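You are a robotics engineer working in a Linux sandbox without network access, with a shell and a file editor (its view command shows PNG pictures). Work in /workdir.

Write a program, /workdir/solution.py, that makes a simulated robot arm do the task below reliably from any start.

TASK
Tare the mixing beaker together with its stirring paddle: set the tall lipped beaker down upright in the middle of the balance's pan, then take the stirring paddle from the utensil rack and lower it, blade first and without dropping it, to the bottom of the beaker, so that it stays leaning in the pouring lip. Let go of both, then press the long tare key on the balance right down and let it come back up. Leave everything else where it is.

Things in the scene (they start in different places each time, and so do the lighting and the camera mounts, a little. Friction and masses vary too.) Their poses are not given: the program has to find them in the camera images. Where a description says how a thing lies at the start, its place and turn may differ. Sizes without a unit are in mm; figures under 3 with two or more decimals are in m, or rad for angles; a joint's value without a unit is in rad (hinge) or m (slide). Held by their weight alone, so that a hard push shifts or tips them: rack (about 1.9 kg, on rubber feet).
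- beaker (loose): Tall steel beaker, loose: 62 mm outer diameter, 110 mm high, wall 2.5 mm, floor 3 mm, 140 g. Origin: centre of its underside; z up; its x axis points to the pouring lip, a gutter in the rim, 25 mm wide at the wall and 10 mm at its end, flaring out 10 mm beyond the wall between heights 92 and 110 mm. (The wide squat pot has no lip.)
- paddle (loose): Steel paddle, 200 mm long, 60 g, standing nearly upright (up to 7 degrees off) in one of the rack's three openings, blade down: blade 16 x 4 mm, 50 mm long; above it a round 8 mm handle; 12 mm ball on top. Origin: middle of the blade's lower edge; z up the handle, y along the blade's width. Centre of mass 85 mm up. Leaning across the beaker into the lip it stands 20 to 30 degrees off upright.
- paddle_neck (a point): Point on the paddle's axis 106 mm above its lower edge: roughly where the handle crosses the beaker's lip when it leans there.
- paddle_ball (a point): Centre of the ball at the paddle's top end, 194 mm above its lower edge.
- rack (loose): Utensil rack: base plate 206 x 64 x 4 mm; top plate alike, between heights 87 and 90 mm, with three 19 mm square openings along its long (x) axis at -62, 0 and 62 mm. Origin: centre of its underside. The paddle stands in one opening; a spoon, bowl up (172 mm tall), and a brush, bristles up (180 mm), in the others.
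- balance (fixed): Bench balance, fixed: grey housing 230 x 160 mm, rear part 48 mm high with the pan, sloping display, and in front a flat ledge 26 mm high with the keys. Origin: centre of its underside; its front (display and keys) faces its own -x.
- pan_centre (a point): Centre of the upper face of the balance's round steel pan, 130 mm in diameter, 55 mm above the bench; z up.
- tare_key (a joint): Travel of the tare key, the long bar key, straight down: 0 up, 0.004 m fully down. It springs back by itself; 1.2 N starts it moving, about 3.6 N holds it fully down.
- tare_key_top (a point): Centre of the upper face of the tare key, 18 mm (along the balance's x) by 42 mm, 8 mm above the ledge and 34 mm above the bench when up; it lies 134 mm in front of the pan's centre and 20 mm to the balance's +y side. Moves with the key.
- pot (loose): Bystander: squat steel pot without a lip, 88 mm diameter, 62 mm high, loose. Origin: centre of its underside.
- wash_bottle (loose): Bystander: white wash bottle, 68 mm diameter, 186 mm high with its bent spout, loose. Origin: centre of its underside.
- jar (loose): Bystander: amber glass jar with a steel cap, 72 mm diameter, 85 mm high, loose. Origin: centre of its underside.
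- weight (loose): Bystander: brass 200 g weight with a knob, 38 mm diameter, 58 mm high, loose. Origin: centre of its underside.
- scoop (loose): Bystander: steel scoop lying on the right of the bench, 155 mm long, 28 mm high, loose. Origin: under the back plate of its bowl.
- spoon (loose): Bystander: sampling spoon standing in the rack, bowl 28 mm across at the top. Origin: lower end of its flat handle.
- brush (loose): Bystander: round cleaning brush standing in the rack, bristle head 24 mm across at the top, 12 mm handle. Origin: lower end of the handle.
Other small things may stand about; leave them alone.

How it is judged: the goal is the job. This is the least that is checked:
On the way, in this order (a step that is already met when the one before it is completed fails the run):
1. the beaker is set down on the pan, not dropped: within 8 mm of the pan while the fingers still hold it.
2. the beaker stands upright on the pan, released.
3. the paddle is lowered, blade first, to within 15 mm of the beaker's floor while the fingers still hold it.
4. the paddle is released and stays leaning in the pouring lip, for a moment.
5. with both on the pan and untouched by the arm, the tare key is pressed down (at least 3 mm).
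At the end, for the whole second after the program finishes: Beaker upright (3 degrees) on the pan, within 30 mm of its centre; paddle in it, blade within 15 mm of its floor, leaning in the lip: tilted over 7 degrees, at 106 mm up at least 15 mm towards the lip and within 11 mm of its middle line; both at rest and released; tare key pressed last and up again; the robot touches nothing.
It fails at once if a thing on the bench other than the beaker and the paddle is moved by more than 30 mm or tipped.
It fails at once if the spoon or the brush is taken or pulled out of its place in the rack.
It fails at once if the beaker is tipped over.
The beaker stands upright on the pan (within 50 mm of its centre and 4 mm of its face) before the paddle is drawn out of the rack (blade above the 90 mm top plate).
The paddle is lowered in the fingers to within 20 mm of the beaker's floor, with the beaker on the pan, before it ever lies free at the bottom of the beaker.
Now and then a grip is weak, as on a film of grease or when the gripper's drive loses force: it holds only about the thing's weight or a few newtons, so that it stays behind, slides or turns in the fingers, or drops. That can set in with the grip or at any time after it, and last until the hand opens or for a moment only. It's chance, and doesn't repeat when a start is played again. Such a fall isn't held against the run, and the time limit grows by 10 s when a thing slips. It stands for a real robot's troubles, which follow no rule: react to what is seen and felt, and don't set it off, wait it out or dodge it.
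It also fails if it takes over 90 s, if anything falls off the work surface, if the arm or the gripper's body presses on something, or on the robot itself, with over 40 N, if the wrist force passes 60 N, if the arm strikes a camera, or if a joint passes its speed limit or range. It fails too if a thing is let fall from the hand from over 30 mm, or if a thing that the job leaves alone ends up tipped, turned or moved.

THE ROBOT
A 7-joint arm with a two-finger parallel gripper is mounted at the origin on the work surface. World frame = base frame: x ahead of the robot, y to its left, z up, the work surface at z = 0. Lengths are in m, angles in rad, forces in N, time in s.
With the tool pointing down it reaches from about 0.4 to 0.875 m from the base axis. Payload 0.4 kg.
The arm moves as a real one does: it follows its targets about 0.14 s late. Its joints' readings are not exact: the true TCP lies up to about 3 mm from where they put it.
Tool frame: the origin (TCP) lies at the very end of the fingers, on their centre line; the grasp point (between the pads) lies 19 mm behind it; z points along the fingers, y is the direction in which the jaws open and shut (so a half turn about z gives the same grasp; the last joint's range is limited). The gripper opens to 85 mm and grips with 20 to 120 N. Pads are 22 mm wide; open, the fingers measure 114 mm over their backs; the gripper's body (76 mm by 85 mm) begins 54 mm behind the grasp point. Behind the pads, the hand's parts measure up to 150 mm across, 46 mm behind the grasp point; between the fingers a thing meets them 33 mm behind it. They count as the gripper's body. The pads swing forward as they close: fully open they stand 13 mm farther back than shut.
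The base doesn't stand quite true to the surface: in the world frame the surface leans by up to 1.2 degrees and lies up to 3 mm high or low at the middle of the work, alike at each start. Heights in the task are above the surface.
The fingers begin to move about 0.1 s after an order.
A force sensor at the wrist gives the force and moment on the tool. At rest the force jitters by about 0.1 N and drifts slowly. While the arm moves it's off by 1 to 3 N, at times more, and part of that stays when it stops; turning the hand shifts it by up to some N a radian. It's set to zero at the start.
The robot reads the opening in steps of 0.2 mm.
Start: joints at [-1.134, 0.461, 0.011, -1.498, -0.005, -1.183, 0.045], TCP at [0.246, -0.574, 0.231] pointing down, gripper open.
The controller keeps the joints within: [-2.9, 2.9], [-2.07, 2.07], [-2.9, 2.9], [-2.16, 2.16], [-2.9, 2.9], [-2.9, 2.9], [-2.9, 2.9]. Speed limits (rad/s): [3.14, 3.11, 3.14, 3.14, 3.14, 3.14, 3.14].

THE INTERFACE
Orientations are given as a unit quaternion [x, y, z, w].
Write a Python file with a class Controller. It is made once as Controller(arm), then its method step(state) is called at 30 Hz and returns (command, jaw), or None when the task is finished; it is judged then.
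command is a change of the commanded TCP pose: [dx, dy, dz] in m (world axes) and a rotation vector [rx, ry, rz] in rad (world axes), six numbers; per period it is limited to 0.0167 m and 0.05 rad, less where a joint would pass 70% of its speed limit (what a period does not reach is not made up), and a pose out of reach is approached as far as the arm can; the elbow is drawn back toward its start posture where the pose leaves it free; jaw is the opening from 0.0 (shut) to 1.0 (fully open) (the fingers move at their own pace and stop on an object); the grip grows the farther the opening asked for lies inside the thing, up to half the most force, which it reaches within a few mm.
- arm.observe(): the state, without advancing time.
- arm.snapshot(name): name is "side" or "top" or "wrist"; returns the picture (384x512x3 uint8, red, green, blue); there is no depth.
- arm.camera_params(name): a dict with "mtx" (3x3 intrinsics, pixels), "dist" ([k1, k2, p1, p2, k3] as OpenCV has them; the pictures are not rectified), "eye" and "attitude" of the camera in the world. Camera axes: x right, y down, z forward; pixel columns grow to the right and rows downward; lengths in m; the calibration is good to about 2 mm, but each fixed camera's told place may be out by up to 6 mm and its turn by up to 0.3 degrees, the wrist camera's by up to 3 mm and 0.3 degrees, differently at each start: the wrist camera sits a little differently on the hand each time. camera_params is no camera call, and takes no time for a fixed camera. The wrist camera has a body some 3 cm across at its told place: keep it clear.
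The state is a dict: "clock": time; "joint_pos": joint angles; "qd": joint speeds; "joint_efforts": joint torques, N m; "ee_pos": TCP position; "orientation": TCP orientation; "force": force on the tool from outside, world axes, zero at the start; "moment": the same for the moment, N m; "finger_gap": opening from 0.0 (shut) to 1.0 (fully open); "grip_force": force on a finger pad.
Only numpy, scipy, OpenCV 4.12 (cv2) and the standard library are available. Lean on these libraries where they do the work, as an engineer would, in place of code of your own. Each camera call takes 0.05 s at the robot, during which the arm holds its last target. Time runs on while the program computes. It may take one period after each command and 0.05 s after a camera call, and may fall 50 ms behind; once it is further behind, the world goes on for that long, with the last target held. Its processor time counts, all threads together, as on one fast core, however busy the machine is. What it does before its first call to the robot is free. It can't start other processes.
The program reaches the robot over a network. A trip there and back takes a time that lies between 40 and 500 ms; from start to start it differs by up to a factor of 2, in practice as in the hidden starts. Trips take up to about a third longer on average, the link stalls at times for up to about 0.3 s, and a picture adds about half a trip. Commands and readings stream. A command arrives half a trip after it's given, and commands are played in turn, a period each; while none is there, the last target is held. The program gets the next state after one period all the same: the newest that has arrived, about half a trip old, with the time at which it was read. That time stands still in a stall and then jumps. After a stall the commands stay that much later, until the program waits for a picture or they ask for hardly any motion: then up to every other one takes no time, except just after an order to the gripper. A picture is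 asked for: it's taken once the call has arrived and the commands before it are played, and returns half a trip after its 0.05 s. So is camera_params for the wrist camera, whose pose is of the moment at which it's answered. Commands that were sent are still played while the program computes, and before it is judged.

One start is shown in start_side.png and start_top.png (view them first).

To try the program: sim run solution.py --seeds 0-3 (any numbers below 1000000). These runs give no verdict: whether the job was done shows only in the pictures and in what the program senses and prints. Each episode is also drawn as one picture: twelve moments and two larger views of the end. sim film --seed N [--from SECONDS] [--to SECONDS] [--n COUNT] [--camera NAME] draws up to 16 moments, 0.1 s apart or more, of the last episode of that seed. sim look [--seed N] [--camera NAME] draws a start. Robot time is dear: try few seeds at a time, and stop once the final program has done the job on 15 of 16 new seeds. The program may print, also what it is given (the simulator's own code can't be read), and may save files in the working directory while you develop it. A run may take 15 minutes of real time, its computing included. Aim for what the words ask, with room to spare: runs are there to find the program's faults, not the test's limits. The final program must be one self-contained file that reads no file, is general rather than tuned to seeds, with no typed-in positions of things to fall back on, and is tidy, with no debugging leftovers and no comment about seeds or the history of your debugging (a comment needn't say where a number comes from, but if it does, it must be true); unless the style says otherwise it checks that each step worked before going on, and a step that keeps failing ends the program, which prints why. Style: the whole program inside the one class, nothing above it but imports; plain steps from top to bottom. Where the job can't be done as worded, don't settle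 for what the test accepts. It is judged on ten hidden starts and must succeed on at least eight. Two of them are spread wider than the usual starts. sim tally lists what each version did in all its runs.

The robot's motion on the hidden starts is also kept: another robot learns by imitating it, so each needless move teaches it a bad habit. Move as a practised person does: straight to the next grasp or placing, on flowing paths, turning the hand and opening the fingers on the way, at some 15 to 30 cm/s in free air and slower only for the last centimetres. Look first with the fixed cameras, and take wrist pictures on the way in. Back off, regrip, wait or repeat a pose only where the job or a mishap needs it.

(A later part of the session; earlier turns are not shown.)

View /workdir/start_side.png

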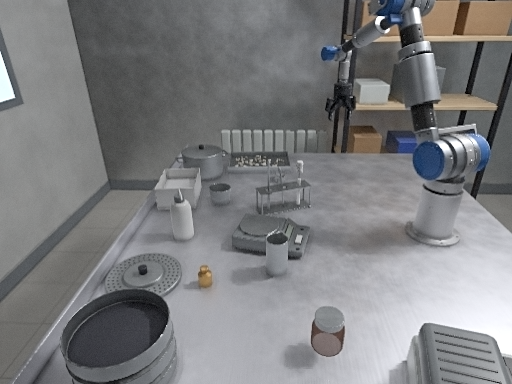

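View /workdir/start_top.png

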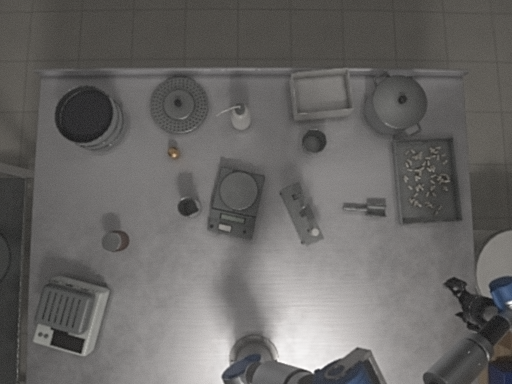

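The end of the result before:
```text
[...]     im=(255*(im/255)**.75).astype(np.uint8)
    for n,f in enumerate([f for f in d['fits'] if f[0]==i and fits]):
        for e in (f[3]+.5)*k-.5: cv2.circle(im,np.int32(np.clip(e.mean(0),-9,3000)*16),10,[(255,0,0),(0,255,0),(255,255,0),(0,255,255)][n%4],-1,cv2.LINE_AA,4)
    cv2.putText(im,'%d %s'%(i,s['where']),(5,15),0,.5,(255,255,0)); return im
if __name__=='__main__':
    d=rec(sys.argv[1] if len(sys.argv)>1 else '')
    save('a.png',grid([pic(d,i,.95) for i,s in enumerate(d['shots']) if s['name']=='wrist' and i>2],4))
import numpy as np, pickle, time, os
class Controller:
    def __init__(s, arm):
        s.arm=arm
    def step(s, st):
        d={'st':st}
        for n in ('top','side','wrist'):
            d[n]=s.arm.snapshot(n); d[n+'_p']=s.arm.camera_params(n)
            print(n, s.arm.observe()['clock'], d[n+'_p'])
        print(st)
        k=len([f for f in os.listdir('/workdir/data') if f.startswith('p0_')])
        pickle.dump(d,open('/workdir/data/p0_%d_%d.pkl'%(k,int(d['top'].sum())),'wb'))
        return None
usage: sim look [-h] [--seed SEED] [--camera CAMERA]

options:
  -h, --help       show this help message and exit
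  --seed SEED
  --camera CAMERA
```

```bash
cd /workdir; cat > dev/probe3.py <<'E'
import pickle, time
class Controller:
    def __init__(s, arm): s.arm=arm
    def step(s, st):
        d={n:(s.arm.snapshot(n),s.arm.camera_params(n)) for n in ('top','side')}
        pickle.dump(d,open('/workdir/data/q_%d_%d.pkl'%(time.time(),int(d['top'][0].sum())),'wb'))
E
sim run dev/probe3.py --seeds 304 | head -1; sim run dev/probe3.py --seeds 308 | head -1; cat dev/t6.py dev/u.py
```

```text
seed 304: ran (1.64 s)
seed 308: ran (1.74 s)
from show import *
import time; sys.path.insert(0,'..')
from solution import Controller
np.set_printoptions(precision=3,suppress=True,linewidth=250,legacy='1.25')
class C2(Controller):
    def look(s,n): im,p=s.d[n]; return s.make_view(im,p,p['eye'],R.from_quat(p['attitude']).as_matrix())
    def fit(s,*a,**k): r=super().fit(*a,**k); s.sc.append(r[1]); return r
    def peaks(s,plan,score,count): c=super().peaks(plan,score,count); s.pk=[score[i] for i in c]; return c
C=C2(None)
if len(sys.argv)>1: L=[{n:(d['shots'][i]['im'],d['params'][n]) for i,n in enumerate(('top','side'))} for d in (pickle.load(open(f,'rb')) for f in sorted(glob.glob('../data/r_*.pkl'))[int(sys.argv[1]):])]
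else: L=[{n:(d[n],d[n+'_p']) for n in('top','side')} for d in load('p0')]
for C.d in L:
    t=time.time(); C.sc=[]; C.survey(); sc=np.array(C.sc)
    print(C.balance[[0,1,3]],sc[:2].round(2),C.beaker[[0,1,3]],(sc[3::3]+sc[4::3]).round(2),C.rack[[0,1,3]],np.round(C.pk,1),[int(np.linalg.norm((r-C.rack)[:2])*1e3) for r in C.racks[1:]],round(time.time()-t,1))
import numpy as np, pickle, glob, cv2
from scipy.spatial.transform import Rotation as R
def load(pre):
    fs=sorted(glob.glob('/workdir/data/%s_*.pkl'%pre),key=lambda f:int(f.split('_')[1]))
    return [pickle.load(open(f,'rb')) for f in fs]
def proj(p,X):
    X=np.asarray(X,float); c=(X-p['eye'])@R.from_quat(p['attitude']).as_matrix()
    u=c[...,:2]/c[...,2:]; u=u*(1+p['dist'][0]*(u**2).sum(-1,keepdims=True))
    return u*p['mtx'][0,0]+p['mtx'][:2,2]
def ortho(im,p,z=0,res=.002,xr=(.2,.95),yr=(-.55,.55)):
    xs=np.arange(xr[1],xr[0],-res); ys=np.arange(yr[1],yr[0],-res)
    X,Y=np.meshgrid(xs,ys,indexing='ij'); uv=proj(p,np.dstack([X,Y,X*0+z])).astype(np.float32)
    return cv2.remap(im,uv[...,0],uv[...,1],cv2.INTER_CUBIC)
def grid(ims,n):
    ims=list(ims)
    while len(ims)%n: ims.append(ims[0]*0)
    return np.vstack([np.hstack(ims[i:i+n]) for i in range(0,len(ims),n)])
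def save(f,im): cv2.imwrite('/workdir/pics/'+f,im[...,::-1] if im.ndim==3 else im)
```

```bash
cd /workdir/dev; cat > sv.py <<'E'
import sys; ARG=sys.argv[1:]; sys.argv=sys.argv[:1]
src=open('t6.py').read(); exec(src[:src.index('for C.d in L')])
seen={int(d['top'][0].sum()) for d in L}
for f in sorted(glob.glob('../data/r_*.pkl')):
    d=pickle.load(open(f,'rb')); k=int(f.split('_')[-1][:-4])
    if k in seen: continue
    seen.add(k); L.append({n:(d['shots'][i]['im'],d['params'][n]) for i,n in enumerate(('top','side'))})
NQ=len(L)
L+=[pickle.load(open(f,'rb')) for f in sorted(glob.glob('../data/q_*.pkl'))]
def draw(d,n,things,k=1):
    im,p=d[n]; im=cv2.resize(im,None,fx=k,fy=k,interpolation=cv2.INTER_CUBIC)
    for pts,col in things:
        for q in proj(p,pts): cv2.circle(im,np.int32((q+.5)*k-.5),1,col,-1)
    return im
def marks(C):
    T=[]
    for j,r in enumerate(C.racks[:3]): T.append((C.placed(C.box(0,0,.206,.064,.09,.03)[:,0],r),[(255,0,0),(255,160,0),(255,255,0)][j]))
    for j,b in enumerate([C.beaker]+C.other_beakers): T.append((C.placed(C.arc(.031,.11,8)[:,0],b),(0,255,0) if j==0 else (0,255,255)))
    return T
if __name__=='__main__':
    ims=[]
    for C.d in L[NQ:NQ+2]:
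        C.sc=[]; C.survey(); print(np.round(C.sc,2),np.array(C.racks),C.pk,C.beaker,C.other_beakers,C.balance)
        ims+=[draw(C.d,'top',marks(C),2)[100:620,100:900],draw(C.d,'side',marks(C),2)[248:768,150:950]]
    save('a.png',grid(ims,2))
E
python sv.py
```

View /workdir/pics/a.png

```text
[0.68 0.28 0.57 0.6  0.46 0.22 0.26 0.19 0.32 0.35 0.23 0.22 0.3  0.36] [[ 0.5    0.2    0.003  1.501]
 [ 0.48   0.044  0.003 -1.571]
 [ 0.54  -0.468  0.003 -1.571]
 [ 0.472  0.192  0.003 -1.501]
 [ 0.488  0.408  0.003 -0.105]] [2.3641028, 2.356308, 2.344846, 2.290339, 2.2770329] [ 0.539 -0.341  0.003  1.458] [] [0.628 0.109 0.003 0.069]
[0.69 0.22 0.54 0.56 0.27 0.18 0.22 0.32 0.54 0.56 0.29 0.14 0.21 0.35] [[ 0.484  0.272  0.003 -0.035]
 [ 0.564  0.196  0.003 -1.501]
 [ 0.508  0.196  0.003 -1.571]
 [ 0.476  0.216  0.003 -0.105]
 [ 0.544  0.264  0.003 -0.175]] [3.3516455, 2.717975, 2.4699037, 2.400451, 2.3311975] [0.478 0.412 0.003 0.35 ] [array([ 0.526, -0.378,  0.003,  2.524])] [ 0.565 -0.005  0.003 -0.003]
```

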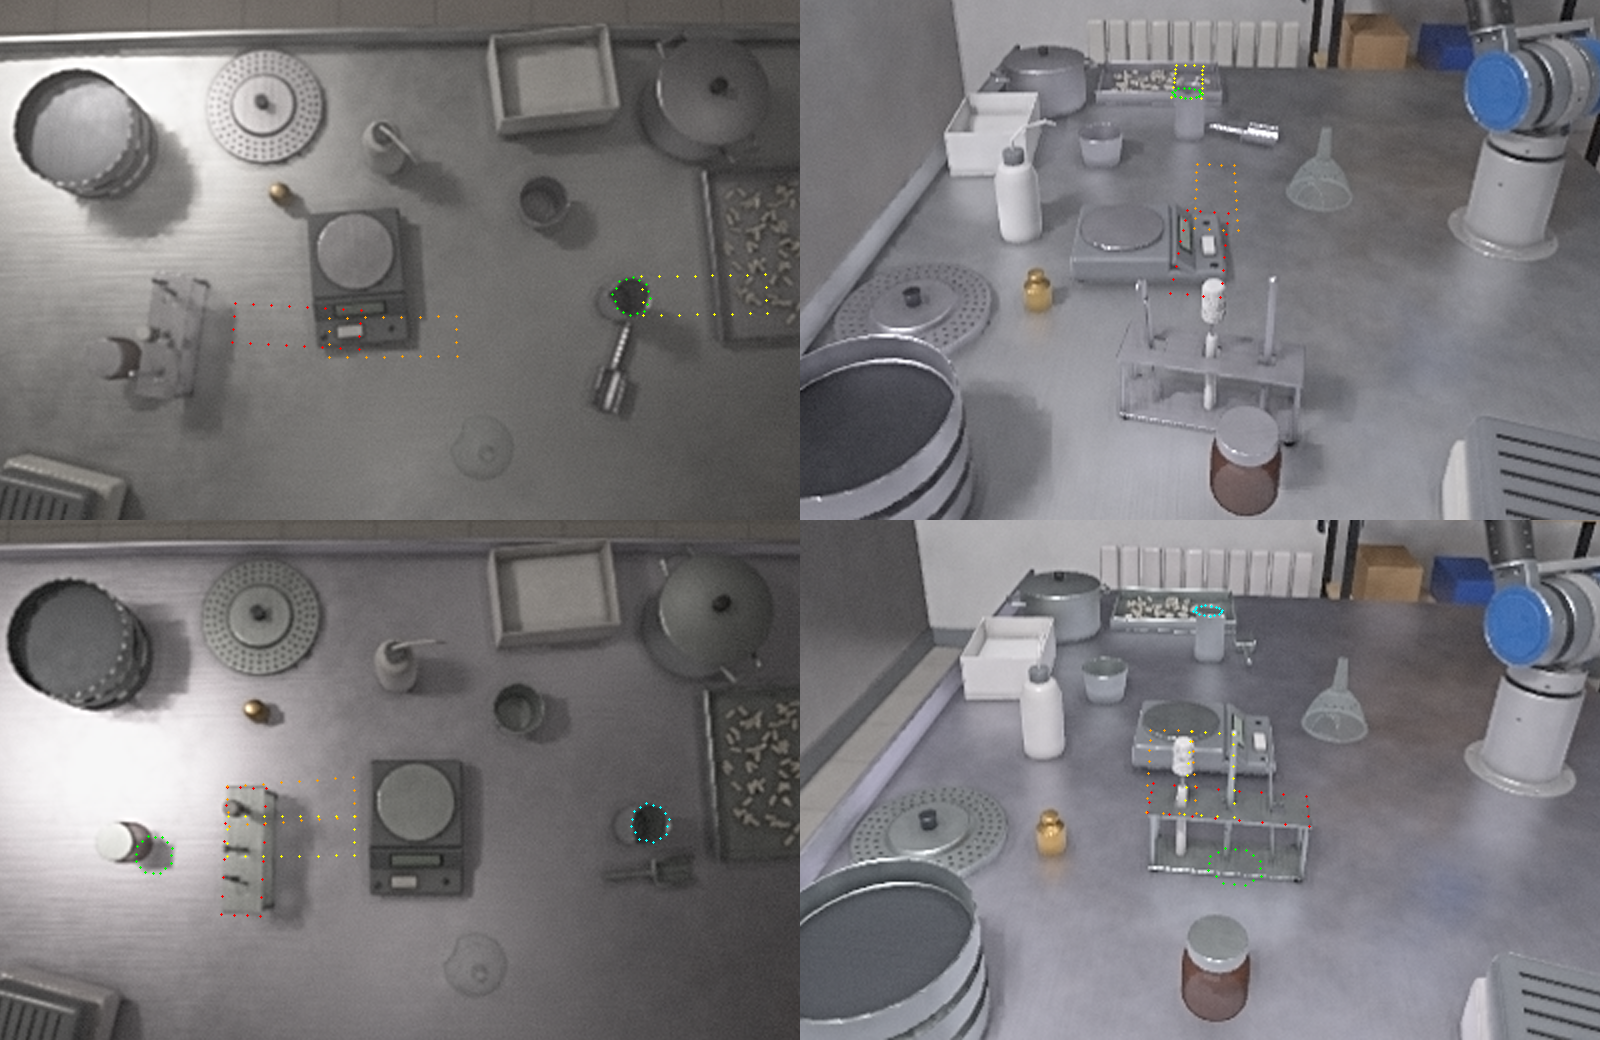

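```bash
cd /workdir; sim run dev/probe3.py --seeds 400-447 | tail -1; cd dev; cat > t15.py <<'E'
from sv import *
ims=[];G=[]
for i,C.d in enumerate(L):
    C.sc=[]; C.survey(); sc=np.array(C.sc); G.append((C.balance,C.beaker,C.other_beakers,C.racks))
    print(i,C.balance[[0,1,3]],sc[:2].round(2),C.beaker[[0,1,3]],np.sort(sc[3::3]+sc[4::3])[::-1][:2].round(2),C.rack[[0,1,3]],np.round(C.pk[:2],1))
    if i>=NQ+2:
        im=draw(C.d,'top',marks(C),1)[110:290,90:430].copy(); cv2.putText(im,str(i),(3,14),0,.5,(255,255,0)); ims.append(im)
pickle.dump(G,open('G.pkl','wb'))
save('a.png',grid(ims[:24],4)); save('b.png',grid(ims[24:],4))
E
python t15.py
```

```text
48 run
0 [0.6   0.019 0.219] [0.66 0.27] [ 0.529  0.366 -1.651] [1.19 0.63] [ 0.588 -0.232  0.454] [3.1 2.4]
1 [ 0.575  0.005 -0.244] [0.68 0.3 ] [0.618 0.214 1.943] [1.28 0.78] [ 0.424 -0.264  0.244] [3.3 2.5]
2 [ 0.626  0.033 -0.206] [0.64 0.31] [0.564 0.3   0.227] [1.21 0.7 ] [ 0.568 -0.304  0.105] [3.3 2.5]
3 [ 0.604 -0.056  0.043] [0.64 0.25] [0.467 0.192 1.217] [1.32 0.69] [ 0.444 -0.4   -0.244] [2.7 2.6]
4 [ 0.579 -0.037 -0.214] [0.72 0.27] [ 0.487  0.338 -2.929] [1.36 0.62] [ 0.628 -0.272  0.175] [3.3 2.7]
5 [ 0.687  0.075 -0.105] [0.62 0.25] [ 0.561 -0.356  0.459] [1.16 0.82] [ 0.432  0.388 -0.175] [3.5 2.5]
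6 [ 0.622  0.064 -0.06 ] [0.69 0.26] [ 0.496 -0.381 -0.197] [0.96 0.61] [ 0.484  0.288 -0.175] [3.6 2.4]
7 [ 0.577 -0.044 -0.128] [0.67 0.21] [ 0.511  0.211 -2.172] [1.17 0.74] [ 0.552 -0.26   0.454] [3.4 2.7]
8 [0.571 0.038 0.138] [0.66 0.33] [ 0.455 -0.293 -1.1  ] [1.34 0.49] [ 0.58   0.212 -0.105] [4.  2.6]
9 [ 0.708 -0.007  0.133] [0.59 0.3 ] [ 0.39  -0.228 -1.612] [0.92 0.82] [0.592 0.26  0.244] [3.2 2.7]
10 [ 0.62   0.038 -0.176] [0.59 0.23] [0.439 0.325 2.223] [1.38 0.68] [ 0.568 -0.164  0.663] [3.7 2.7]
11 [ 0.573 -0.1   -0.234] [0.7  0.25] [ 0.532 -0.234 -2.664] [1.12 0.6 ] [ 0.4    0.216 -0.244] [3.3 2.3]
12 [ 0.656  0.157 -0.167] [0.7 0.3] [0.445 0.203 3.047] [1.37 0.63] [ 0.644 -0.264  0.035] [3.9 3. ]
13 [ 0.582  0.048 -0.119] [0.7  0.24] [0.577 0.42  1.144] [1.31 0.75] [ 0.456 -0.224 -0.314] [3.1 2.5]
14 [ 0.597 -0.026  0.187] [0.69 0.31] [ 0.423 -0.185 -2.881] [1.17 0.7 ] [ 0.58   0.232 -0.105] [3.8 2.4]
15 [ 0.706  0.01  -0.231] [0.71 0.33] [ 0.586 -0.234  1.198] [1.3  0.82] [ 0.604  0.232 -0.035] [4.1 2.6]
16 [ 0.575  0.005 -0.244] [0.68 0.3 ] [0.618 0.214 1.943] [1.28 0.78] [ 0.424 -0.264  0.244] [3.3 2.5]
17 [ 0.626  0.033 -0.206] [0.64 0.31] [0.564 0.3   0.227] [1.21 0.7 ] [ 0.568 -0.304  0.105] [3.3 2.5]
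18 [ 0.604 -0.056  0.043] [0.64 0.25] [0.467 0.192 1.217] [1.32 0.69] [ 0.444 -0.4   -0.244] [2.7 2.6]
19 [0.6   0.019 0.219] [0.66 0.27] [ 0.529  0.366 -1.651] [1.19 0.63] [ 0.588 -0.232  0.454] [3.1 2.4]
20 [ 0.579 -0.037 -0.214] [0.72 0.27] [ 0.487  0.338 -2.929] [1.36 0.62] [ 0.628 -0.272  0.175] [3.3 2.7]
21 [ 0.687  0.075 -0.105] [0.62 0.25] [ 0.561 -0.356  0.459] [1.16 0.82] [ 0.432  0.388 -0.175] [3.5 2.5]
22 [ 0.622  0.064 -0.06 ] [0.69 0.26] [ 0.496 -0.381 -0.197] [0.96 0.61] [ 0.484  0.288 -0.175] [3.6 2.4]
23 [ 0.708 -0.007  0.133] [0.59 0.3 ] [ 0.39  -0.228 -1.612] [0.92 0.82] [0.592 0.26  0.244] [3.2 2.7]
24 [ 0.577 -0.044 -0.128] [0.67 0.21] [ 0.511  0.211 -2.172] [1.17 0.74] [ 0.552 -0.26   0.454] [3.4 2.7]
25 [0.571 0.038 0.138] [0.66 0.33] [ 0.455 -0.293 -1.1  ] [1.34 0.49] [ 0.58   0.212 -0.105] [4.  2.6]
26 [ 0.62   0.038 -0.176] [0.59 0.23] [0.439 0.325 2.223] [1.38 0.68] [ 0.568 -0.164  0.663] [3.7 2.7]
27 [ 0.573 -0.1   -0.234] [0.7  0.25] [ 0.532 -0.234 -2.664] [1.12 0.6 ] [ 0.4    0.216 -0.244] [3.3 2.3]
28 [ 0.656  0.157 -0.167] [0.7 0.3] [0.445 0.203 3.047] [1.37 0.63] [ 0.644 -0.264  0.035] [3.9 3. ]
29 [ 0.582  0.048 -0.119] [0.7  0.24] [0.577 0.42  1.144] [1.31 0.75] [ 0.456 -0.224 -0.314] [3.1 2.5]
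30 [0.629 0.05  0.045] [0.68 0.19] [ 0.501  0.349 -2.225] [1.36 0.61] [ 0.576 -0.2   -0.244] [3.8 2.8]
31 [ 0.674 -0.03  -0.103] [0.71 0.32] [ 0.56   0.239 -0.688] [1.18 0.82] [ 0.516 -0.24  -0.244] [3.6 2.6]
32 [ 0.586 -0.1   -0.229] [0.64 0.29] [ 0.486 -0.314 -0.663] [0.95 0.67] [0.464 0.344 0.035] [2.8 2.5]
33 [ 0.695 -0.005  0.18 ] [0.71 0.33] [ 0.401 -0.211  1.255] [1.3 0.7] [ 0.428  0.2   -0.175] [4.1 2.9]
34 [ 0.707  0.052 -0.187] [0.68 0.27] [ 0.42  -0.265  1.914] [1.44 0.69] [ 0.548  0.424 -0.035] [3.7 2.6]
35 [ 0.621 -0.005  0.117] [0.69 0.24] [ 0.501  0.249 -1.623] [1.13 0.66] [ 0.472 -0.268  0.244] [3.3 2.8]
36 [ 0.611  0.121 -0.005] [0.73 0.24] [ 0.522  0.292 -2.917] [1.25 0.75] [ 0.404 -0.204  0.105] [2.9 2.3]
37 [ 0.695 -0.007 -0.064] [0.69 0.29] [0.528 0.207 1.781] [1.32 0.63] [ 0.44  -0.36   0.524] [3.2 2.8]
38 [ 0.624  0.01  -0.159] [0.62 0.28] [ 0.529 -0.41  -1.799] [0.92 0.76] [ 0.576  0.28  -0.244] [3.3 2.7]
39 [ 0.611 -0.061  0.04 ] [0.68 0.31] [ 0.466 -0.226 -1.247] [1.32 0.75] [0.492 0.184 0.244] [4.3 3. ]
40 [ 0.704 -0.118 -0.133] [0.72 0.2 ] [ 0.408 -0.31  -2.985] [1.1  0.56] [ 0.568  0.272 -0.244] [3.2 2.3]
41 [0.62  0.077 0.093] [0.64 0.24] [ 0.413  0.389 -0.07 ] [1.45 0.68] [ 0.464 -0.22   0.384] [3.9 2.7]
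42 [ 0.584  0.047 -0.139] [0.68 0.24] [ 0.617 -0.338  1.569] [1.16 0.84] [ 0.556  0.236 -0.314] [3.3 2.3]
43 [ 0.663  0.032 -0.151] [0.68 0.33] [ 0.495 -0.136  1.02 ] [1.24 0.77] [ 0.408  0.232 -0.384] [3.9 2.6]
44 [ 0.597 -0.026  0.187] [0.69 0.31] [ 0.423 -0.185 -2.881] [1.17 0.7 ] [ 0.58   0.232 -0.105] [3.8 2.4]
45 [0.628 0.109 0.069] [0.68 0.28] [ 0.539 -0.341  1.458] [1.05 0.66] [0.5   0.2   1.501] [2.4 2.4]
46 [ 0.565 -0.005 -0.003] [0.69 0.22] [0.478 0.412 0.35 ] [0.85 0.83] [ 0.484  0.272 -0.035] [3.4 2.7]
47 [ 0.61  -0.061  0.197] [0.64 0.25] [ 0.501 -0.334 -0.179] [1.24 0.77] [0.408 0.32  0.454] [3.6 2.5]
48 [ 0.635  0.046 -0.06 ] [0.68 0.25] [ 0.598 -0.184 -2.908] [1.35 0.73] [ 0.408  0.316 -0.175] [3.1 2.5]
49 [0.61  0.084 0.181] [0.62 0.27] [ 0.326 -0.341 -2.496] [1.21 0.56] [0.504 0.316 0.314] [3.8 2.8]
50 [ 0.709  0.07  -0.098] [0.64 0.3 ] [0.574 0.277 1.714] [1.31 0.84] [ 0.516 -0.2   -0.035] [3.3 2.8]
51 [ 0.563 -0.125  0.191] [0.68 0.28] [ 0.436 -0.421  0.541] [0.82 0.69] [ 0.576  0.384 -0.105] [2.9 2.3]
52 [ 0.691 -0.045 -0.001] [0.73 0.31] [ 0.43  -0.376 -0.326] [1.26 0.57] [ 0.46   0.26  -0.105] [3.8 2.6]
53 [ 0.635 -0.054 -0.001] [0.71 0.3 ] [ 0.456 -0.269 -2.593] [1.11 0.77] [0.464 0.24  0.454] [3.3 2.8]
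54 [ 0.645 -0.081  0.04 ] [0.5  0.27] [ 0.398 -0.373 -2.991] [1.19 0.84] [ 0.408  0.18  -0.105] [3.9 2.7]
55 [0.606 0.062 0.186] [0.65 0.24] [ 0.362  0.333 -0.389] [1.41 0.81] [ 0.424 -0.2    0.524] [3.  2.4]
56 [ 0.565 -0.101 -0.232] [0.65 0.28] [0.515 0.243 1.172] [1.31 0.89] [ 0.604 -0.248  0.314] [3.6 2.6]
57 [ 0.553  0.115 -0.028] [0.72 0.26] [ 0.443 -0.177  3.142] [1.03 0.77] [ 0.412  0.312 -0.175] [3.6 2.8]
58 [0.569 0.024 0.113] [0.63 0.17] [ 0.569  0.22  -0.831] [1.06 0.8 ] [ 0.628 -0.296  0.663] [3.2 2.7]
59 [ 0.595 -0.08   0.004] [0.59 0.28] [ 0.552 -0.317 -0.14 ] [1.16 0.8 ] [ 0.564  0.34  -0.314] [3.5 2.5]
60 [ 0.536  0.114 -0.196] [0.65 0.3 ] [0.483 0.352 3.054] [1.19 0.74] [ 0.54  -0.316  0.105] [3.3 2.5]
61 [0.702 0.063 0.027] [0.7  0.22] [ 0.495  0.246 -0.837] [1.31 0.66] [ 0.44  -0.276 -0.175] [3.1 2.2]
62 [ 0.624 -0.015 -0.216] [0.68 0.34] [ 0.569  0.206 -2.401] [1.16 0.57] [ 0.536 -0.352 -0.035] [3.4 2.9]
63 [ 0.677 -0.034 -0.047] [0.66 0.32] [ 0.41   0.188 -0.003] [1.33 0.77] [ 0.392 -0.38  -0.035] [3.8 2.7]
64 [ 0.628 -0.096  0.048] [0.61 0.28] [ 0.425 -0.386 -0.701] [1.16 0.69] [ 0.576  0.408 -0.105] [3.5 2.8]
65 [ 0.599  0.157 -0.108] [0.65 0.23] [ 0.43   0.328 -1.149] [1.4  0.89] [ 0.424 -0.364  0.105] [3.8 2.6]
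66 [ 0.537  0.072 -0.174] [0.57 0.25] [ 0.541  0.264 -2.213] [1.21 0.71] [ 0.496 -0.196  0.454] [3.9 2.8]
67 [ 0.662  0.086 -0.048] [0.76 0.29] [0.463 0.227 0.253] [1.33 0.65] [ 0.576 -0.316  0.175] [2.6 2.6]
68 [ 0.672 -0.044  0.176] [0.7  0.29] [ 0.409 -0.332  0.608] [1.11 0.51] [ 0.476  0.148 -0.105] [3.4 2.5]
69 [ 0.565  0.097 -0.135] [0.65 0.23] [ 0.547  0.244 -2.068] [1.2  0.71] [ 0.552 -0.156  0.454] [2.9 2.3]
70 [0.606 0.009 0.012] [0.67 0.25] [ 0.587 -0.403  3.056] [1.19 0.62] [0.436 0.296 0.105] [3.7 2.5]
71 [ 0.628 -0.014  0.145] [0.66 0.29] [ 0.608 -0.339 -1.428] [1.   0.78] [ 0.412  0.344 -0.244] [3.6 2.6]
72 [ 0.566 -0.127  0.12 ] [0.6  0.21] [0.535 0.205 1.83 ] [1.33 0.66] [ 0.476 -0.316 -0.035] [2.9 2.5]
73 [ 0.577  0.007 -0.079] [0.66 0.31] [ 0.588  0.263 -0.239] [1.16 0.51] [ 0.444 -0.22   0.035] [3.7 2.8]
74 [0.638 0.086 0.071] [0.64 0.3 ] [ 0.53  -0.323 -1.965] [0.86 0.71] [0.528 0.236 0.244] [3.7 2.4]
75 [ 0.578 -0.091 -0.091] [0.71 0.26] [ 0.477 -0.291 -2.77 ] [0.98 0.75] [ 0.604  0.272 -0.035] [2.7 2.5]
76 [0.663 0.009 0.201] [0.56 0.24] [ 0.441  0.298 -0.645] [1.26 0.68] [ 0.436 -0.236 -0.314] [3.5 2.5]
77 [0.697 0.082 0.025] [0.62 0.31] [ 0.482 -0.207 -2.72 ] [1.36 0.61] [ 0.428  0.332 -0.175] [3.4 2.5]
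78 [0.629 0.002 0.147] [0.65 0.28] [ 0.549  0.22  -2.137] [1.25 0.78] [ 0.472 -0.212 -0.035] [4.  2.5]
79 [0.566 0.09  0.148] [0.68 0.26] [0.569 0.315 1.954] [1.16 0.71] [ 0.484 -0.18   0.244] [3.3 2.6]
80 [0.613 0.075 0.128] [0.61 0.29] [ 0.416 -0.281  0.535] [1.22 0.62] [ 0.408  0.268 -0.175] [3.3 2.4]
81 [ 0.592  0.062 -0.011] [0.7  0.23] [0.476 0.222 2.614] [1.28 0.7 ] [ 0.444 -0.252 -0.035] [4.  2.7]
82 [0.631 0.052 0.004] [0.71 0.27] [ 0.6   -0.185 -2.411] [1.23 0.72] [0.524 0.236 0.244] [3.5 3. ]
83 [0.637 0.115 0.207] [0.68 0.29] [ 0.517  0.287 -1.602] [1.12 0.74] [ 0.556 -0.14   0.105] [4.4 3.2]
84 [0.598 0.084 0.213] [0.73 0.28] [ 0.509 -0.338  2.418] [1.37 0.74] [0.524 0.388 0.314] [3.4 3.1]
85 [0.706 0.047 0.175] [0.5  0.23] [ 0.626 -0.222 -2.713] [1.34 0.67] [0.432 0.36  0.384] [3.8 2.6]
86 [ 0.553 -0.058  0.06 ] [0.67 0.31] [ 0.493 -0.369 -1.301] [1.01 0.62] [0.496 0.3   0.175] [3.5 2.4]
87 [0.668 0.02  0.162] [0.69 0.22] [ 0.396  0.189 -2.019] [1.39 0.75] [ 0.536 -0.24   0.035] [4.  2.6]
88 [0.569 0.035 0.209] [0.7  0.25] [ 0.533  0.295 -0.564] [1.22 0.61] [ 0.524 -0.236 -0.314] [3.5 2.4]
89 [ 0.72   0.073 -0.11 ] [0.66 0.27] [ 0.428 -0.338 -1.645] [1.3  0.66] [0.476 0.2   0.244] [3.4 2.6]
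90 [ 0.65  -0.06   0.156] [0.69 0.28] [ 0.444  0.323 -2.918] [1.38 0.59] [ 0.536 -0.288  0.384] [3.1 2.6]
91 [ 0.688 -0.144  0.156] [0.68 0.23] [ 0.446 -0.277  2.027] [1.33 0.56] [0.52  0.176 0.035] [4.6 3. ]
92 [ 0.664  0.133 -0.206] [0.7  0.27] [ 0.473  0.315 -2.486] [1.14 0.88] [ 0.544 -0.38  -0.663] [2.7 2.3]
93 [ 0.599 -0.052 -0.007] [0.66 0.28] [ 0.503 -0.434 -0.837] [0.95 0.84] [0.54  0.3   0.105] [3.2 2.5]
94 [ 0.717 -0.063  0.107] [0.69 0.28] [0.424 0.19  1.161] [1.34 0.67] [ 0.548 -0.312 -0.105] [3.2 2.4]
```

View /workdir/pics/a.png

View /workdir/pics/b.png

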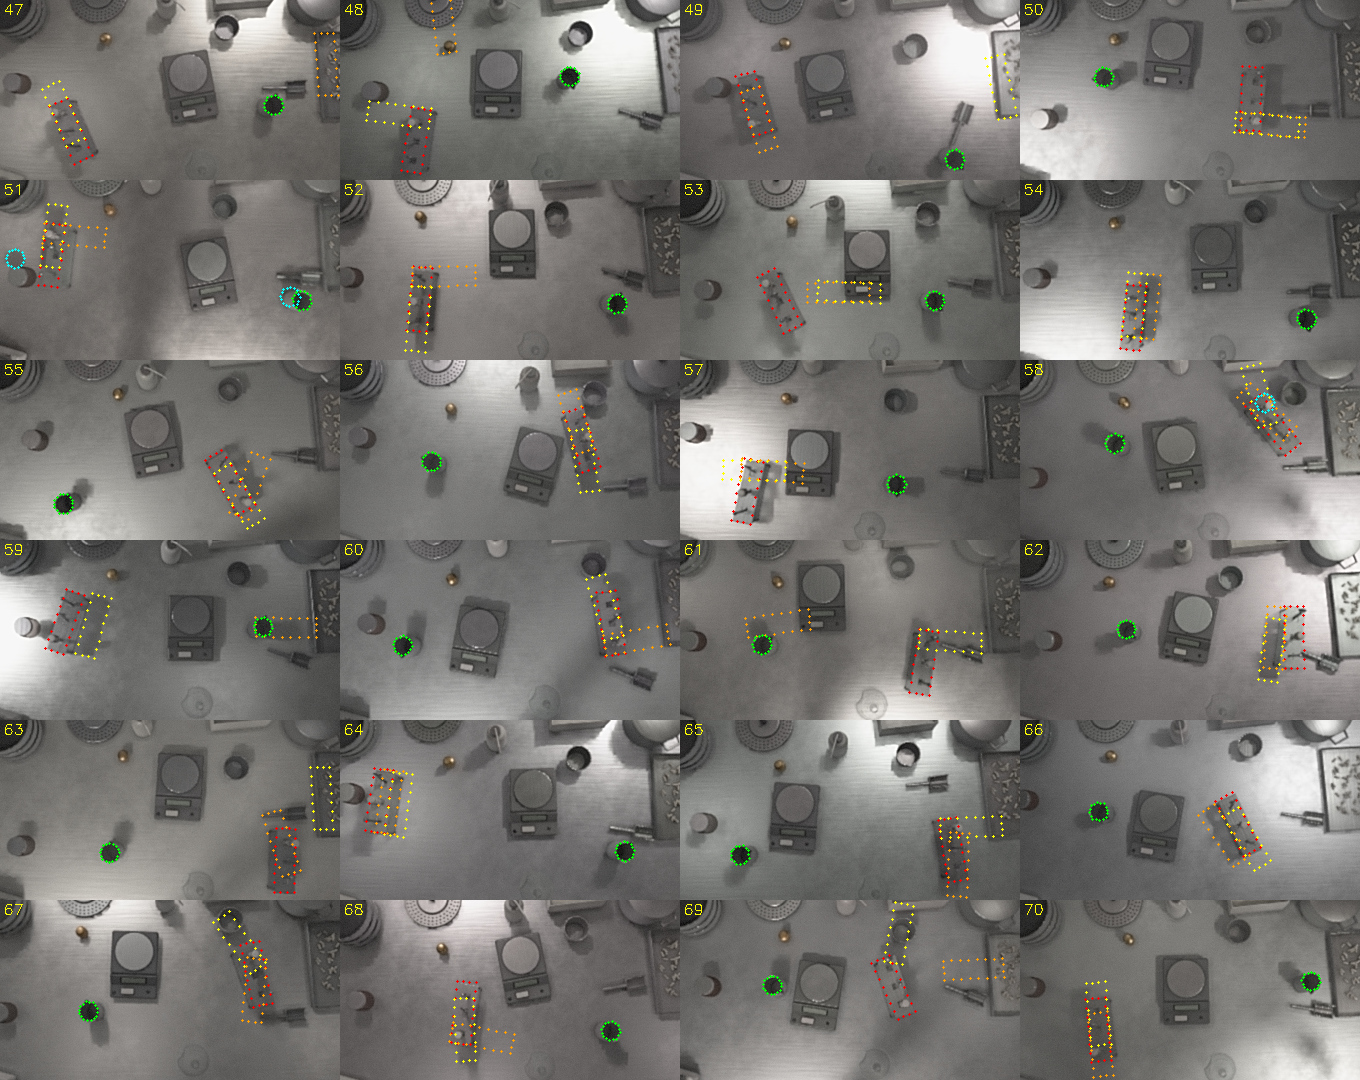

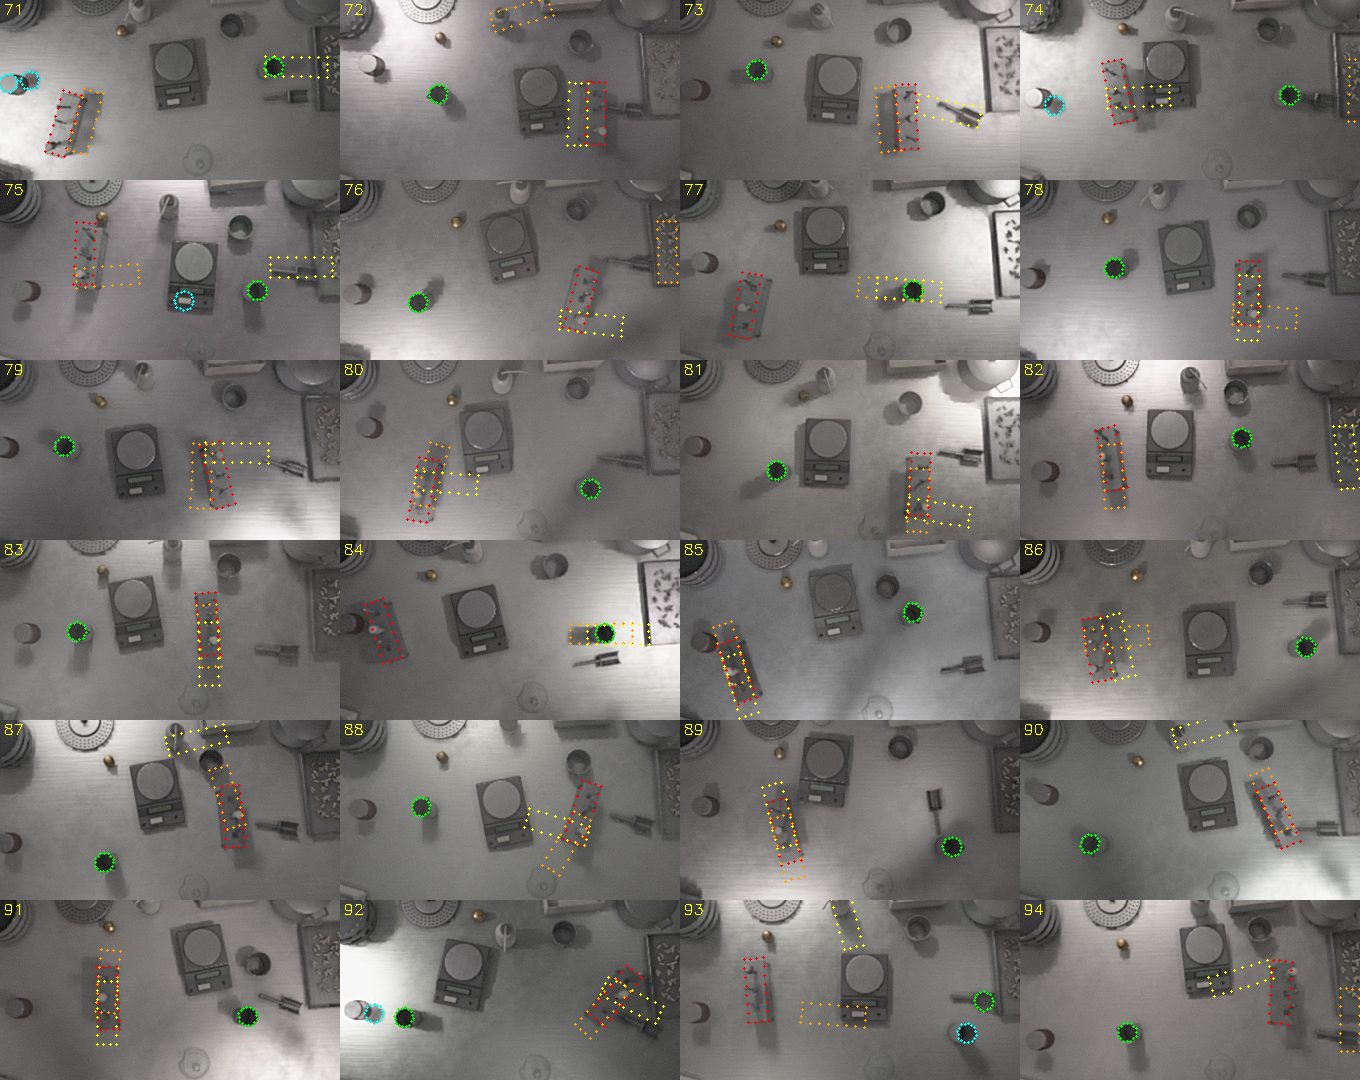

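```bash
cd /workdir/dev; cat > t16.py <<'E'
from sv import *
from scipy import ndimage
G=pickle.load(open('G.pkl','rb')); I=[i for i in range(len(L)) if not(16<=i<=29 or i==44)]
s=C; OUT=[]; B=[]
for i in I:
    s.d=L[i]; top,side=s.look('top'),s.look('side'); plan=s.plan_grid(top,side); s.sc=[]
    bal=G[i][0]; bk=G[i][2][0] if i in(46,93) else G[i][1]; rk=G[i][3][4 if i==45 else 0]
    # beaker cues
    def grey(view,pts): return cv2.remap(view.grey,s.project(view,pts)[None],None,cv2.INTER_LINEAR)[0]
    row=[]
    for c in s.search_circles(plan,top,side,.03,s.RIM,4):
        b,sc=s.fit_beaker([top],c,.006); _,ss=s.fit([side],s.beaker_model,b,[.012,.025,0,0],300)
        ins,out=[np.median(grey(top,s.placed(s.arc(r,s.RIM,16)[:,0],b))) for r in(.02,.042)]
        row.append((np.linalg.norm((b-bk)[:2])<.01,sc,ss,1-ins/out))
    B.append(np.array(row,float))
    def uprights(view, heights, slack):
        return ndimage.maximum_filter(np.mean([s.layer(plan, view, h)([0, 0, 1]) for h in heights], axis=0), slack)
    def white(view,heights,size,slack):
        th=ndimage.white_tophat(np.log(cv2.GaussianBlur(view.grey,(0,0),1)+5),size)
        return ndimage.maximum_filter(np.mean([np.minimum(cv2.remap(th,s.project(view,plan.points+[0,0,h]),None,cv2.INTER_LINEAR),.4) for h in heights],0),slack)/.4
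    posts=uprights(side,np.linspace(.012,.075,5),1)
    U=[ndimage.maximum_filter(posts,3),uprights(side,np.linspace(.1,.16,4),5),uprights(top,(.11,.15),5)]
    brush=np.pad(ndimage.maximum_filter(s.circles(plan,top,.012,.18),7),plan.margin)
    W=white(side,(.02,.04,.06,.1,.12,.14,.155,.17),(1,21),3); W2=white(top,(.17,),(15,15),5)
    plates=[(s.layer(plan,top,s.PLATE),.5,.5,.9),(s.layer(plan,top,.002),.7,0,.2),(s.layer(plan,side,s.PLATE),.5,.3,.4),(s.layer(plan,side,.002),1.,0,.3)]
    yaws=np.radians(np.arange(-90,90,4)); F=[]
    for u,v in map(s.axes,yaws):
        f=[s.gather(plan,posts,[a*u+j*v for a in(-.098,.098) for j in(-.027,.027)])]
        f+=[s.gather(plan,x,[t*u for t in s.SLOTS]) for x in U]
        bs=np.array([s.gather(plan,brush,[t*u]) for t in s.SLOTS]); f.append(bs.max(0))
        for ev,a,b,c in plates:
            l=ev(u); sd=[s.gather(plan,l,[a*u+j*v for a in np.linspace(-.095,.095,10)]) for j in(-.032,.032)]
            f+=[np.maximum(*sd),np.minimum(*sd),s.gather(plan,ev(v),[a*u+j*v for a in(-.103,.103) for j in(-.02,0,.02)])]
        k=np.array([s.gather(plan,W+W2,[t*u]) for t in s.SLOTS])+bs; k=k.argmax(0)[None]
        f+=[np.take_along_axis(np.array([s.gather(plan,x,[t*u]) for t in s.SLOTS]),k,0)[0] for x in(W,W2)]
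        f.append(0*f[0]+u[1]**2)
        F.append(f)
    F=np.array(F).transpose(0,2,3,1); w0=np.array([1,.7,.5,.5,1,.5,.5,.9,.7,0,.2,.5,.3,.4,1,0,.3,0,0,0])
    P=np.concatenate([np.broadcast_to(plan.centres[...,:2],F.shape[:3]+(2,)),np.broadcast_to(yaws[:,None,None,None],F.shape[:3]+(1,))],-1).reshape(-1,3); F=F.reshape(-1,F.shape[-1])
    r=np.linalg.norm(P[:,:2],axis=1); ok=(r>.36)&(r<.83); P,F=P[ok],F[ok]
    k=np.argsort(-(F@w0+.7*F[:,17]+.5*F[:,18]-.5*F[:,19]))[:6000]
    OUT.append((i,P[k],F[k],rk,bal,bk))
pickle.dump((OUT,B),open('F.pkl','wb'))
E
time python t16.py; cat > t17.py <<'E'
import pickle,numpy as np
from scipy import optimize,special
np.set_printoptions(precision=2,suppress=True,linewidth=200)
OUT,B=pickle.load(open('F.pkl','rb'))
A=np.vstack(B); print('true',np.percentile(A[A[:,0]==1,1:],[0,5,50],axis=0),'false',np.percentile(A[A[:,0]==0,1:],[50,95,100],axis=0),'missing',sum(b[:,0].max()==0 for b in B))
for w in([1,1,0],[1,1,1],[1,.5,1]): print(w,np.sort([(b[b[:,0]==1,1:]@w).max()-(b[b[:,0]==0,1:]@w).max() for b in B])[:8])
w0=np.array([1,.7,.5,.5,1,.5,.5,.9,.7,0,.2,.5,.3,.4,1,0,.3,0,0,0])
S=[]
for i,P,F,rk,bal,bk in OUT:
    d=np.linalg.norm(P[:,:2]-rk[:2],axis=1); a=abs(P[:,2]-rk[3]); t=(d<.012)&(a<.11); f=(d>.025)|(a>.25)
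    u=np.c_[np.cos(P[:,2]),np.sin(P[:,2])]; bc=bal[:2]-.04*np.array([np.cos(bal[3]),np.sin(bal[3])])
    free=np.all([(np.linalg.norm(P[:,:2]+k*u-bc,axis=1)>.1)&(np.linalg.norm(P[:,:2]+k*u-bk[:2],axis=1)>.06) for k in(-.08,0,.08)],0)
    assert (t&free).any(),i
    S.append((i,F[t&free],F[f&free],F[f&(np.linalg.norm(P[:,:2]-bc,axis=1)>.12)]))
def rep(w,k=2):
    m=np.array([(s[1]@w).max()-(s[k]@w).max() for s in S])/np.mean([(s[1]@w).max() for s in S]); o=np.argsort(m)[:6]; print([S[j][0] for j in o],m[o],np.median(m).round(2))
rep(w0,3);rep(w0)
for e in([0,0,-.5],[.7,0,-.5],[1,.5,-.5],[1,0,-.5],[1.5,.5,-.5]): w=w0.copy(); w[17:]=e; print(e,end=''); rep(w)
def fit(S):
    def c(w): return sum(np.logaddexp(0,special.logsumexp(3*s[2]@w)-special.logsumexp(3*s[1]@w)) for s in S)+1.0*((w-w0)**2).sum()
    return optimize.minimize(c,w0).x
w=fit(S); print(w); rep(w)
E
python t17.py
```

```text
true [[0.56 0.2  0.36]
 [0.61 0.27 0.44]
 [0.69 0.55 0.58]] false [[0.38 0.2  0.15]
 [0.58 0.42 0.43]
 [0.63 0.62 0.59]] missing 0
[1, 1, 0] [-0.11 -0.02  0.1   0.13  0.15  0.16  0.23  0.24]
[1, 1, 1] [-0.02  0.04  0.28  0.31  0.33  0.38  0.42  0.43]
[1, 0.5, 1] [-0.01  0.18  0.19  0.2   0.3   0.31  0.31  0.35]
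[45, 67, 3, 75, 84, 69] [-0.03  0.01  0.02  0.06  0.09  0.09] 0.24
[45, 67, 3, 75, 69, 35] [-0.02  0.01  0.02  0.06  0.09  0.09] 0.25
[0, 0, -0.5][67, 3, 37, 69, 58, 92] [0.01 0.01 0.06 0.06 0.08 0.1 ] 0.25
[0.7, 0, -0.5][3, 58, 69, 37, 61, 62] [0.03 0.05 0.05 0.07 0.09 0.11] 0.22
[1, 0.5, -0.5][58, 62, 69, 3, 37, 45] [0.03 0.04 0.04 0.05 0.06 0.09] 0.19
[1, 0, -0.5][3, 58, 69, 37, 61, 62] [0.03 0.04 0.05 0.07 0.08 0.1 ] 0.22
[1.5, 0.5, -0.5][58, 62, 69, 3, 37, 45] [0.02 0.03 0.04 0.06 0.07 0.08] 0.18
[ 1.71  1.36  1.15  1.29  1.65  1.07  0.66  1.96  1.44 -0.44  0.98  0.88  0.69  1.17  1.41  0.09  1.2   0.61  0.38 -0.45]
[3, 69, 58, 37, 45, 67] [0.04 0.06 0.08 0.1  0.1  0.1 ] 0.24

real	5m30.428s
user	4m46.000s
sys	1m7.713s
```

```bash
cd /workdir/dev; cat >> t17.py <<'E'
print('--- far')
for b,o in zip(B,OUT):
    w=np.ones(3)
    if (b[b[:,0]==1,1:]@w).max()-(b[b[:,0]==0,1:]@w).max()<.32: print(o[0],b.round(2).tolist())
def rep2(w):
    R=[]
    for i,P,F,rk,bal,bk in OUT:
        d=np.linalg.norm(P[:,:2]-rk[:2],axis=1); a=abs(P[:,2]-rk[3]); t=(d<.012)&(a<.11)
        u=np.c_[np.cos(P[:,2]),np.sin(P[:,2])]; bc=bal[:2]-.04*np.array([np.cos(bal[3]),np.sin(bal[3])])
        free=np.all([(np.linalg.norm(P[:,:2]+k*u-bc,axis=1)>.1)&(np.linalg.norm(P[:,:2]+k*u-bk[:2],axis=1)>.06) for k in(-.08,0,.08)],0)
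        s=F@w; f=free&((d>.025)|(a>.25)); j=np.where(f)[0][s[f].argmax()]; far=free&((d>.07)|(a>.5))
        R.append((s[t].max()-s[j],i,d[j]*1e3,a[j],s[t].max()-s[far].max()))
    R=np.array(sorted(R)); print(R[:5].T); print('far',R[np.argsort(R[:,4])[:5]][:,[1,4]].T.round(2).tolist())
for e in([0,0,0],[0,0,-.5],[.5,0,-.5],[.7,0,-.5]): w=w0.copy(); w[17:]=e; print(e); rep2(w)
w=np.array([1.2,.9,.7,.8,1.1,.6,.4,1.3,.9,0,.6,.6,.4,.8,1,0,.8,.6,0,-.5]); rep2(w)
E
python t17.py | sed -n '/--- far/,$p'
```

```text
--- far
46 [[1.0, 0.56, 0.27, 0.41], [0.0, 0.22, 0.32, 0.03], [0.0, 0.56, 0.29, 0.41], [0.0, 0.21, 0.35, -0.02]]
57 [[1.0, 0.66, 0.38, 0.58], [0.0, 0.39, 0.38, 0.12], [0.0, 0.49, 0.13, 0.12], [0.0, 0.59, 0.12, 0.59]]
74 [[1.0, 0.59, 0.28, 0.52], [0.0, 0.6, 0.11, 0.39], [0.0, 0.17, 0.13, -0.12], [0.0, 0.41, 0.22, 0.13]]
93 [[1.0, 0.64, 0.2, 0.54], [0.0, 0.43, 0.1, 0.16], [0.0, 0.38, 0.31, 0.18], [0.0, 0.47, 0.48, 0.4]]
[0, 0, 0]
[[ -0.08   0.03   0.06   0.2    0.3 ]
 [ 45.    67.     3.    75.    69.  ]
 [364.09  52.61  32.   107.48   5.66]
 [  1.47   0.28   0.07   1.47   0.28]
 [ -0.08   0.26   0.19   0.2    0.58]]
far [[45.0, 3.0, 75.0, 67.0, 37.0], [-0.08, 0.19, 0.2, 0.26, 0.33]]
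[0, 0, -0.5]
[[ 0.02  0.04  0.21  0.22  0.27]
 [67.    3.   37.   69.   58.  ]
 [52.61 28.   25.3   5.66 20.4 ]
 [ 0.28  0.14  0.56  0.28  0.49]
 [ 0.34  0.61  0.21  0.51  0.44]]
far [[37.0, 92.0, 45.0, 67.0, 58.0], [0.21, 0.34, 0.34, 0.34, 0.44]]
[0.5, 0, -0.5]
[[ 0.08  0.2   0.21  0.24  0.32]
 [ 3.   69.   58.   37.   67.  ]
 [28.    5.66 20.4  24.33 52.61]
 [ 0.14  0.28  0.49  0.56  0.28]
 [ 0.74  0.66  0.36  0.24  0.55]]
far [[37.0, 58.0, 92.0, 45.0, 67.0], [0.24, 0.36, 0.44, 0.5, 0.55]]
[0.7, 0, -0.5]
[[ 0.1   0.18  0.2   0.26  0.33]
 [ 3.   58.   69.   37.   61.  ]
 [28.   20.4   5.66 24.33 25.3 ]
 [ 0.14  0.49  0.28  0.56  0.  ]
 [ 0.74  0.32  0.69  0.26  0.8 ]]
far [[37.0, 58.0, 92.0, 45.0, 62.0], [0.26, 0.32, 0.44, 0.54, 0.56]]
[[ 0.19  0.24  0.28  0.44  0.45]
 [ 3.   69.   58.   61.   37.  ]
 [28.    5.66 20.4  25.3  24.33]
 [ 0.14  0.28  0.49  0.    0.56]
 [ 0.88  0.97  0.42  1.16  0.45]]
far [[58.0, 37.0, 67.0, 45.0, 92.0], [0.42, 0.45, 0.71, 0.73, 0.74]]
```

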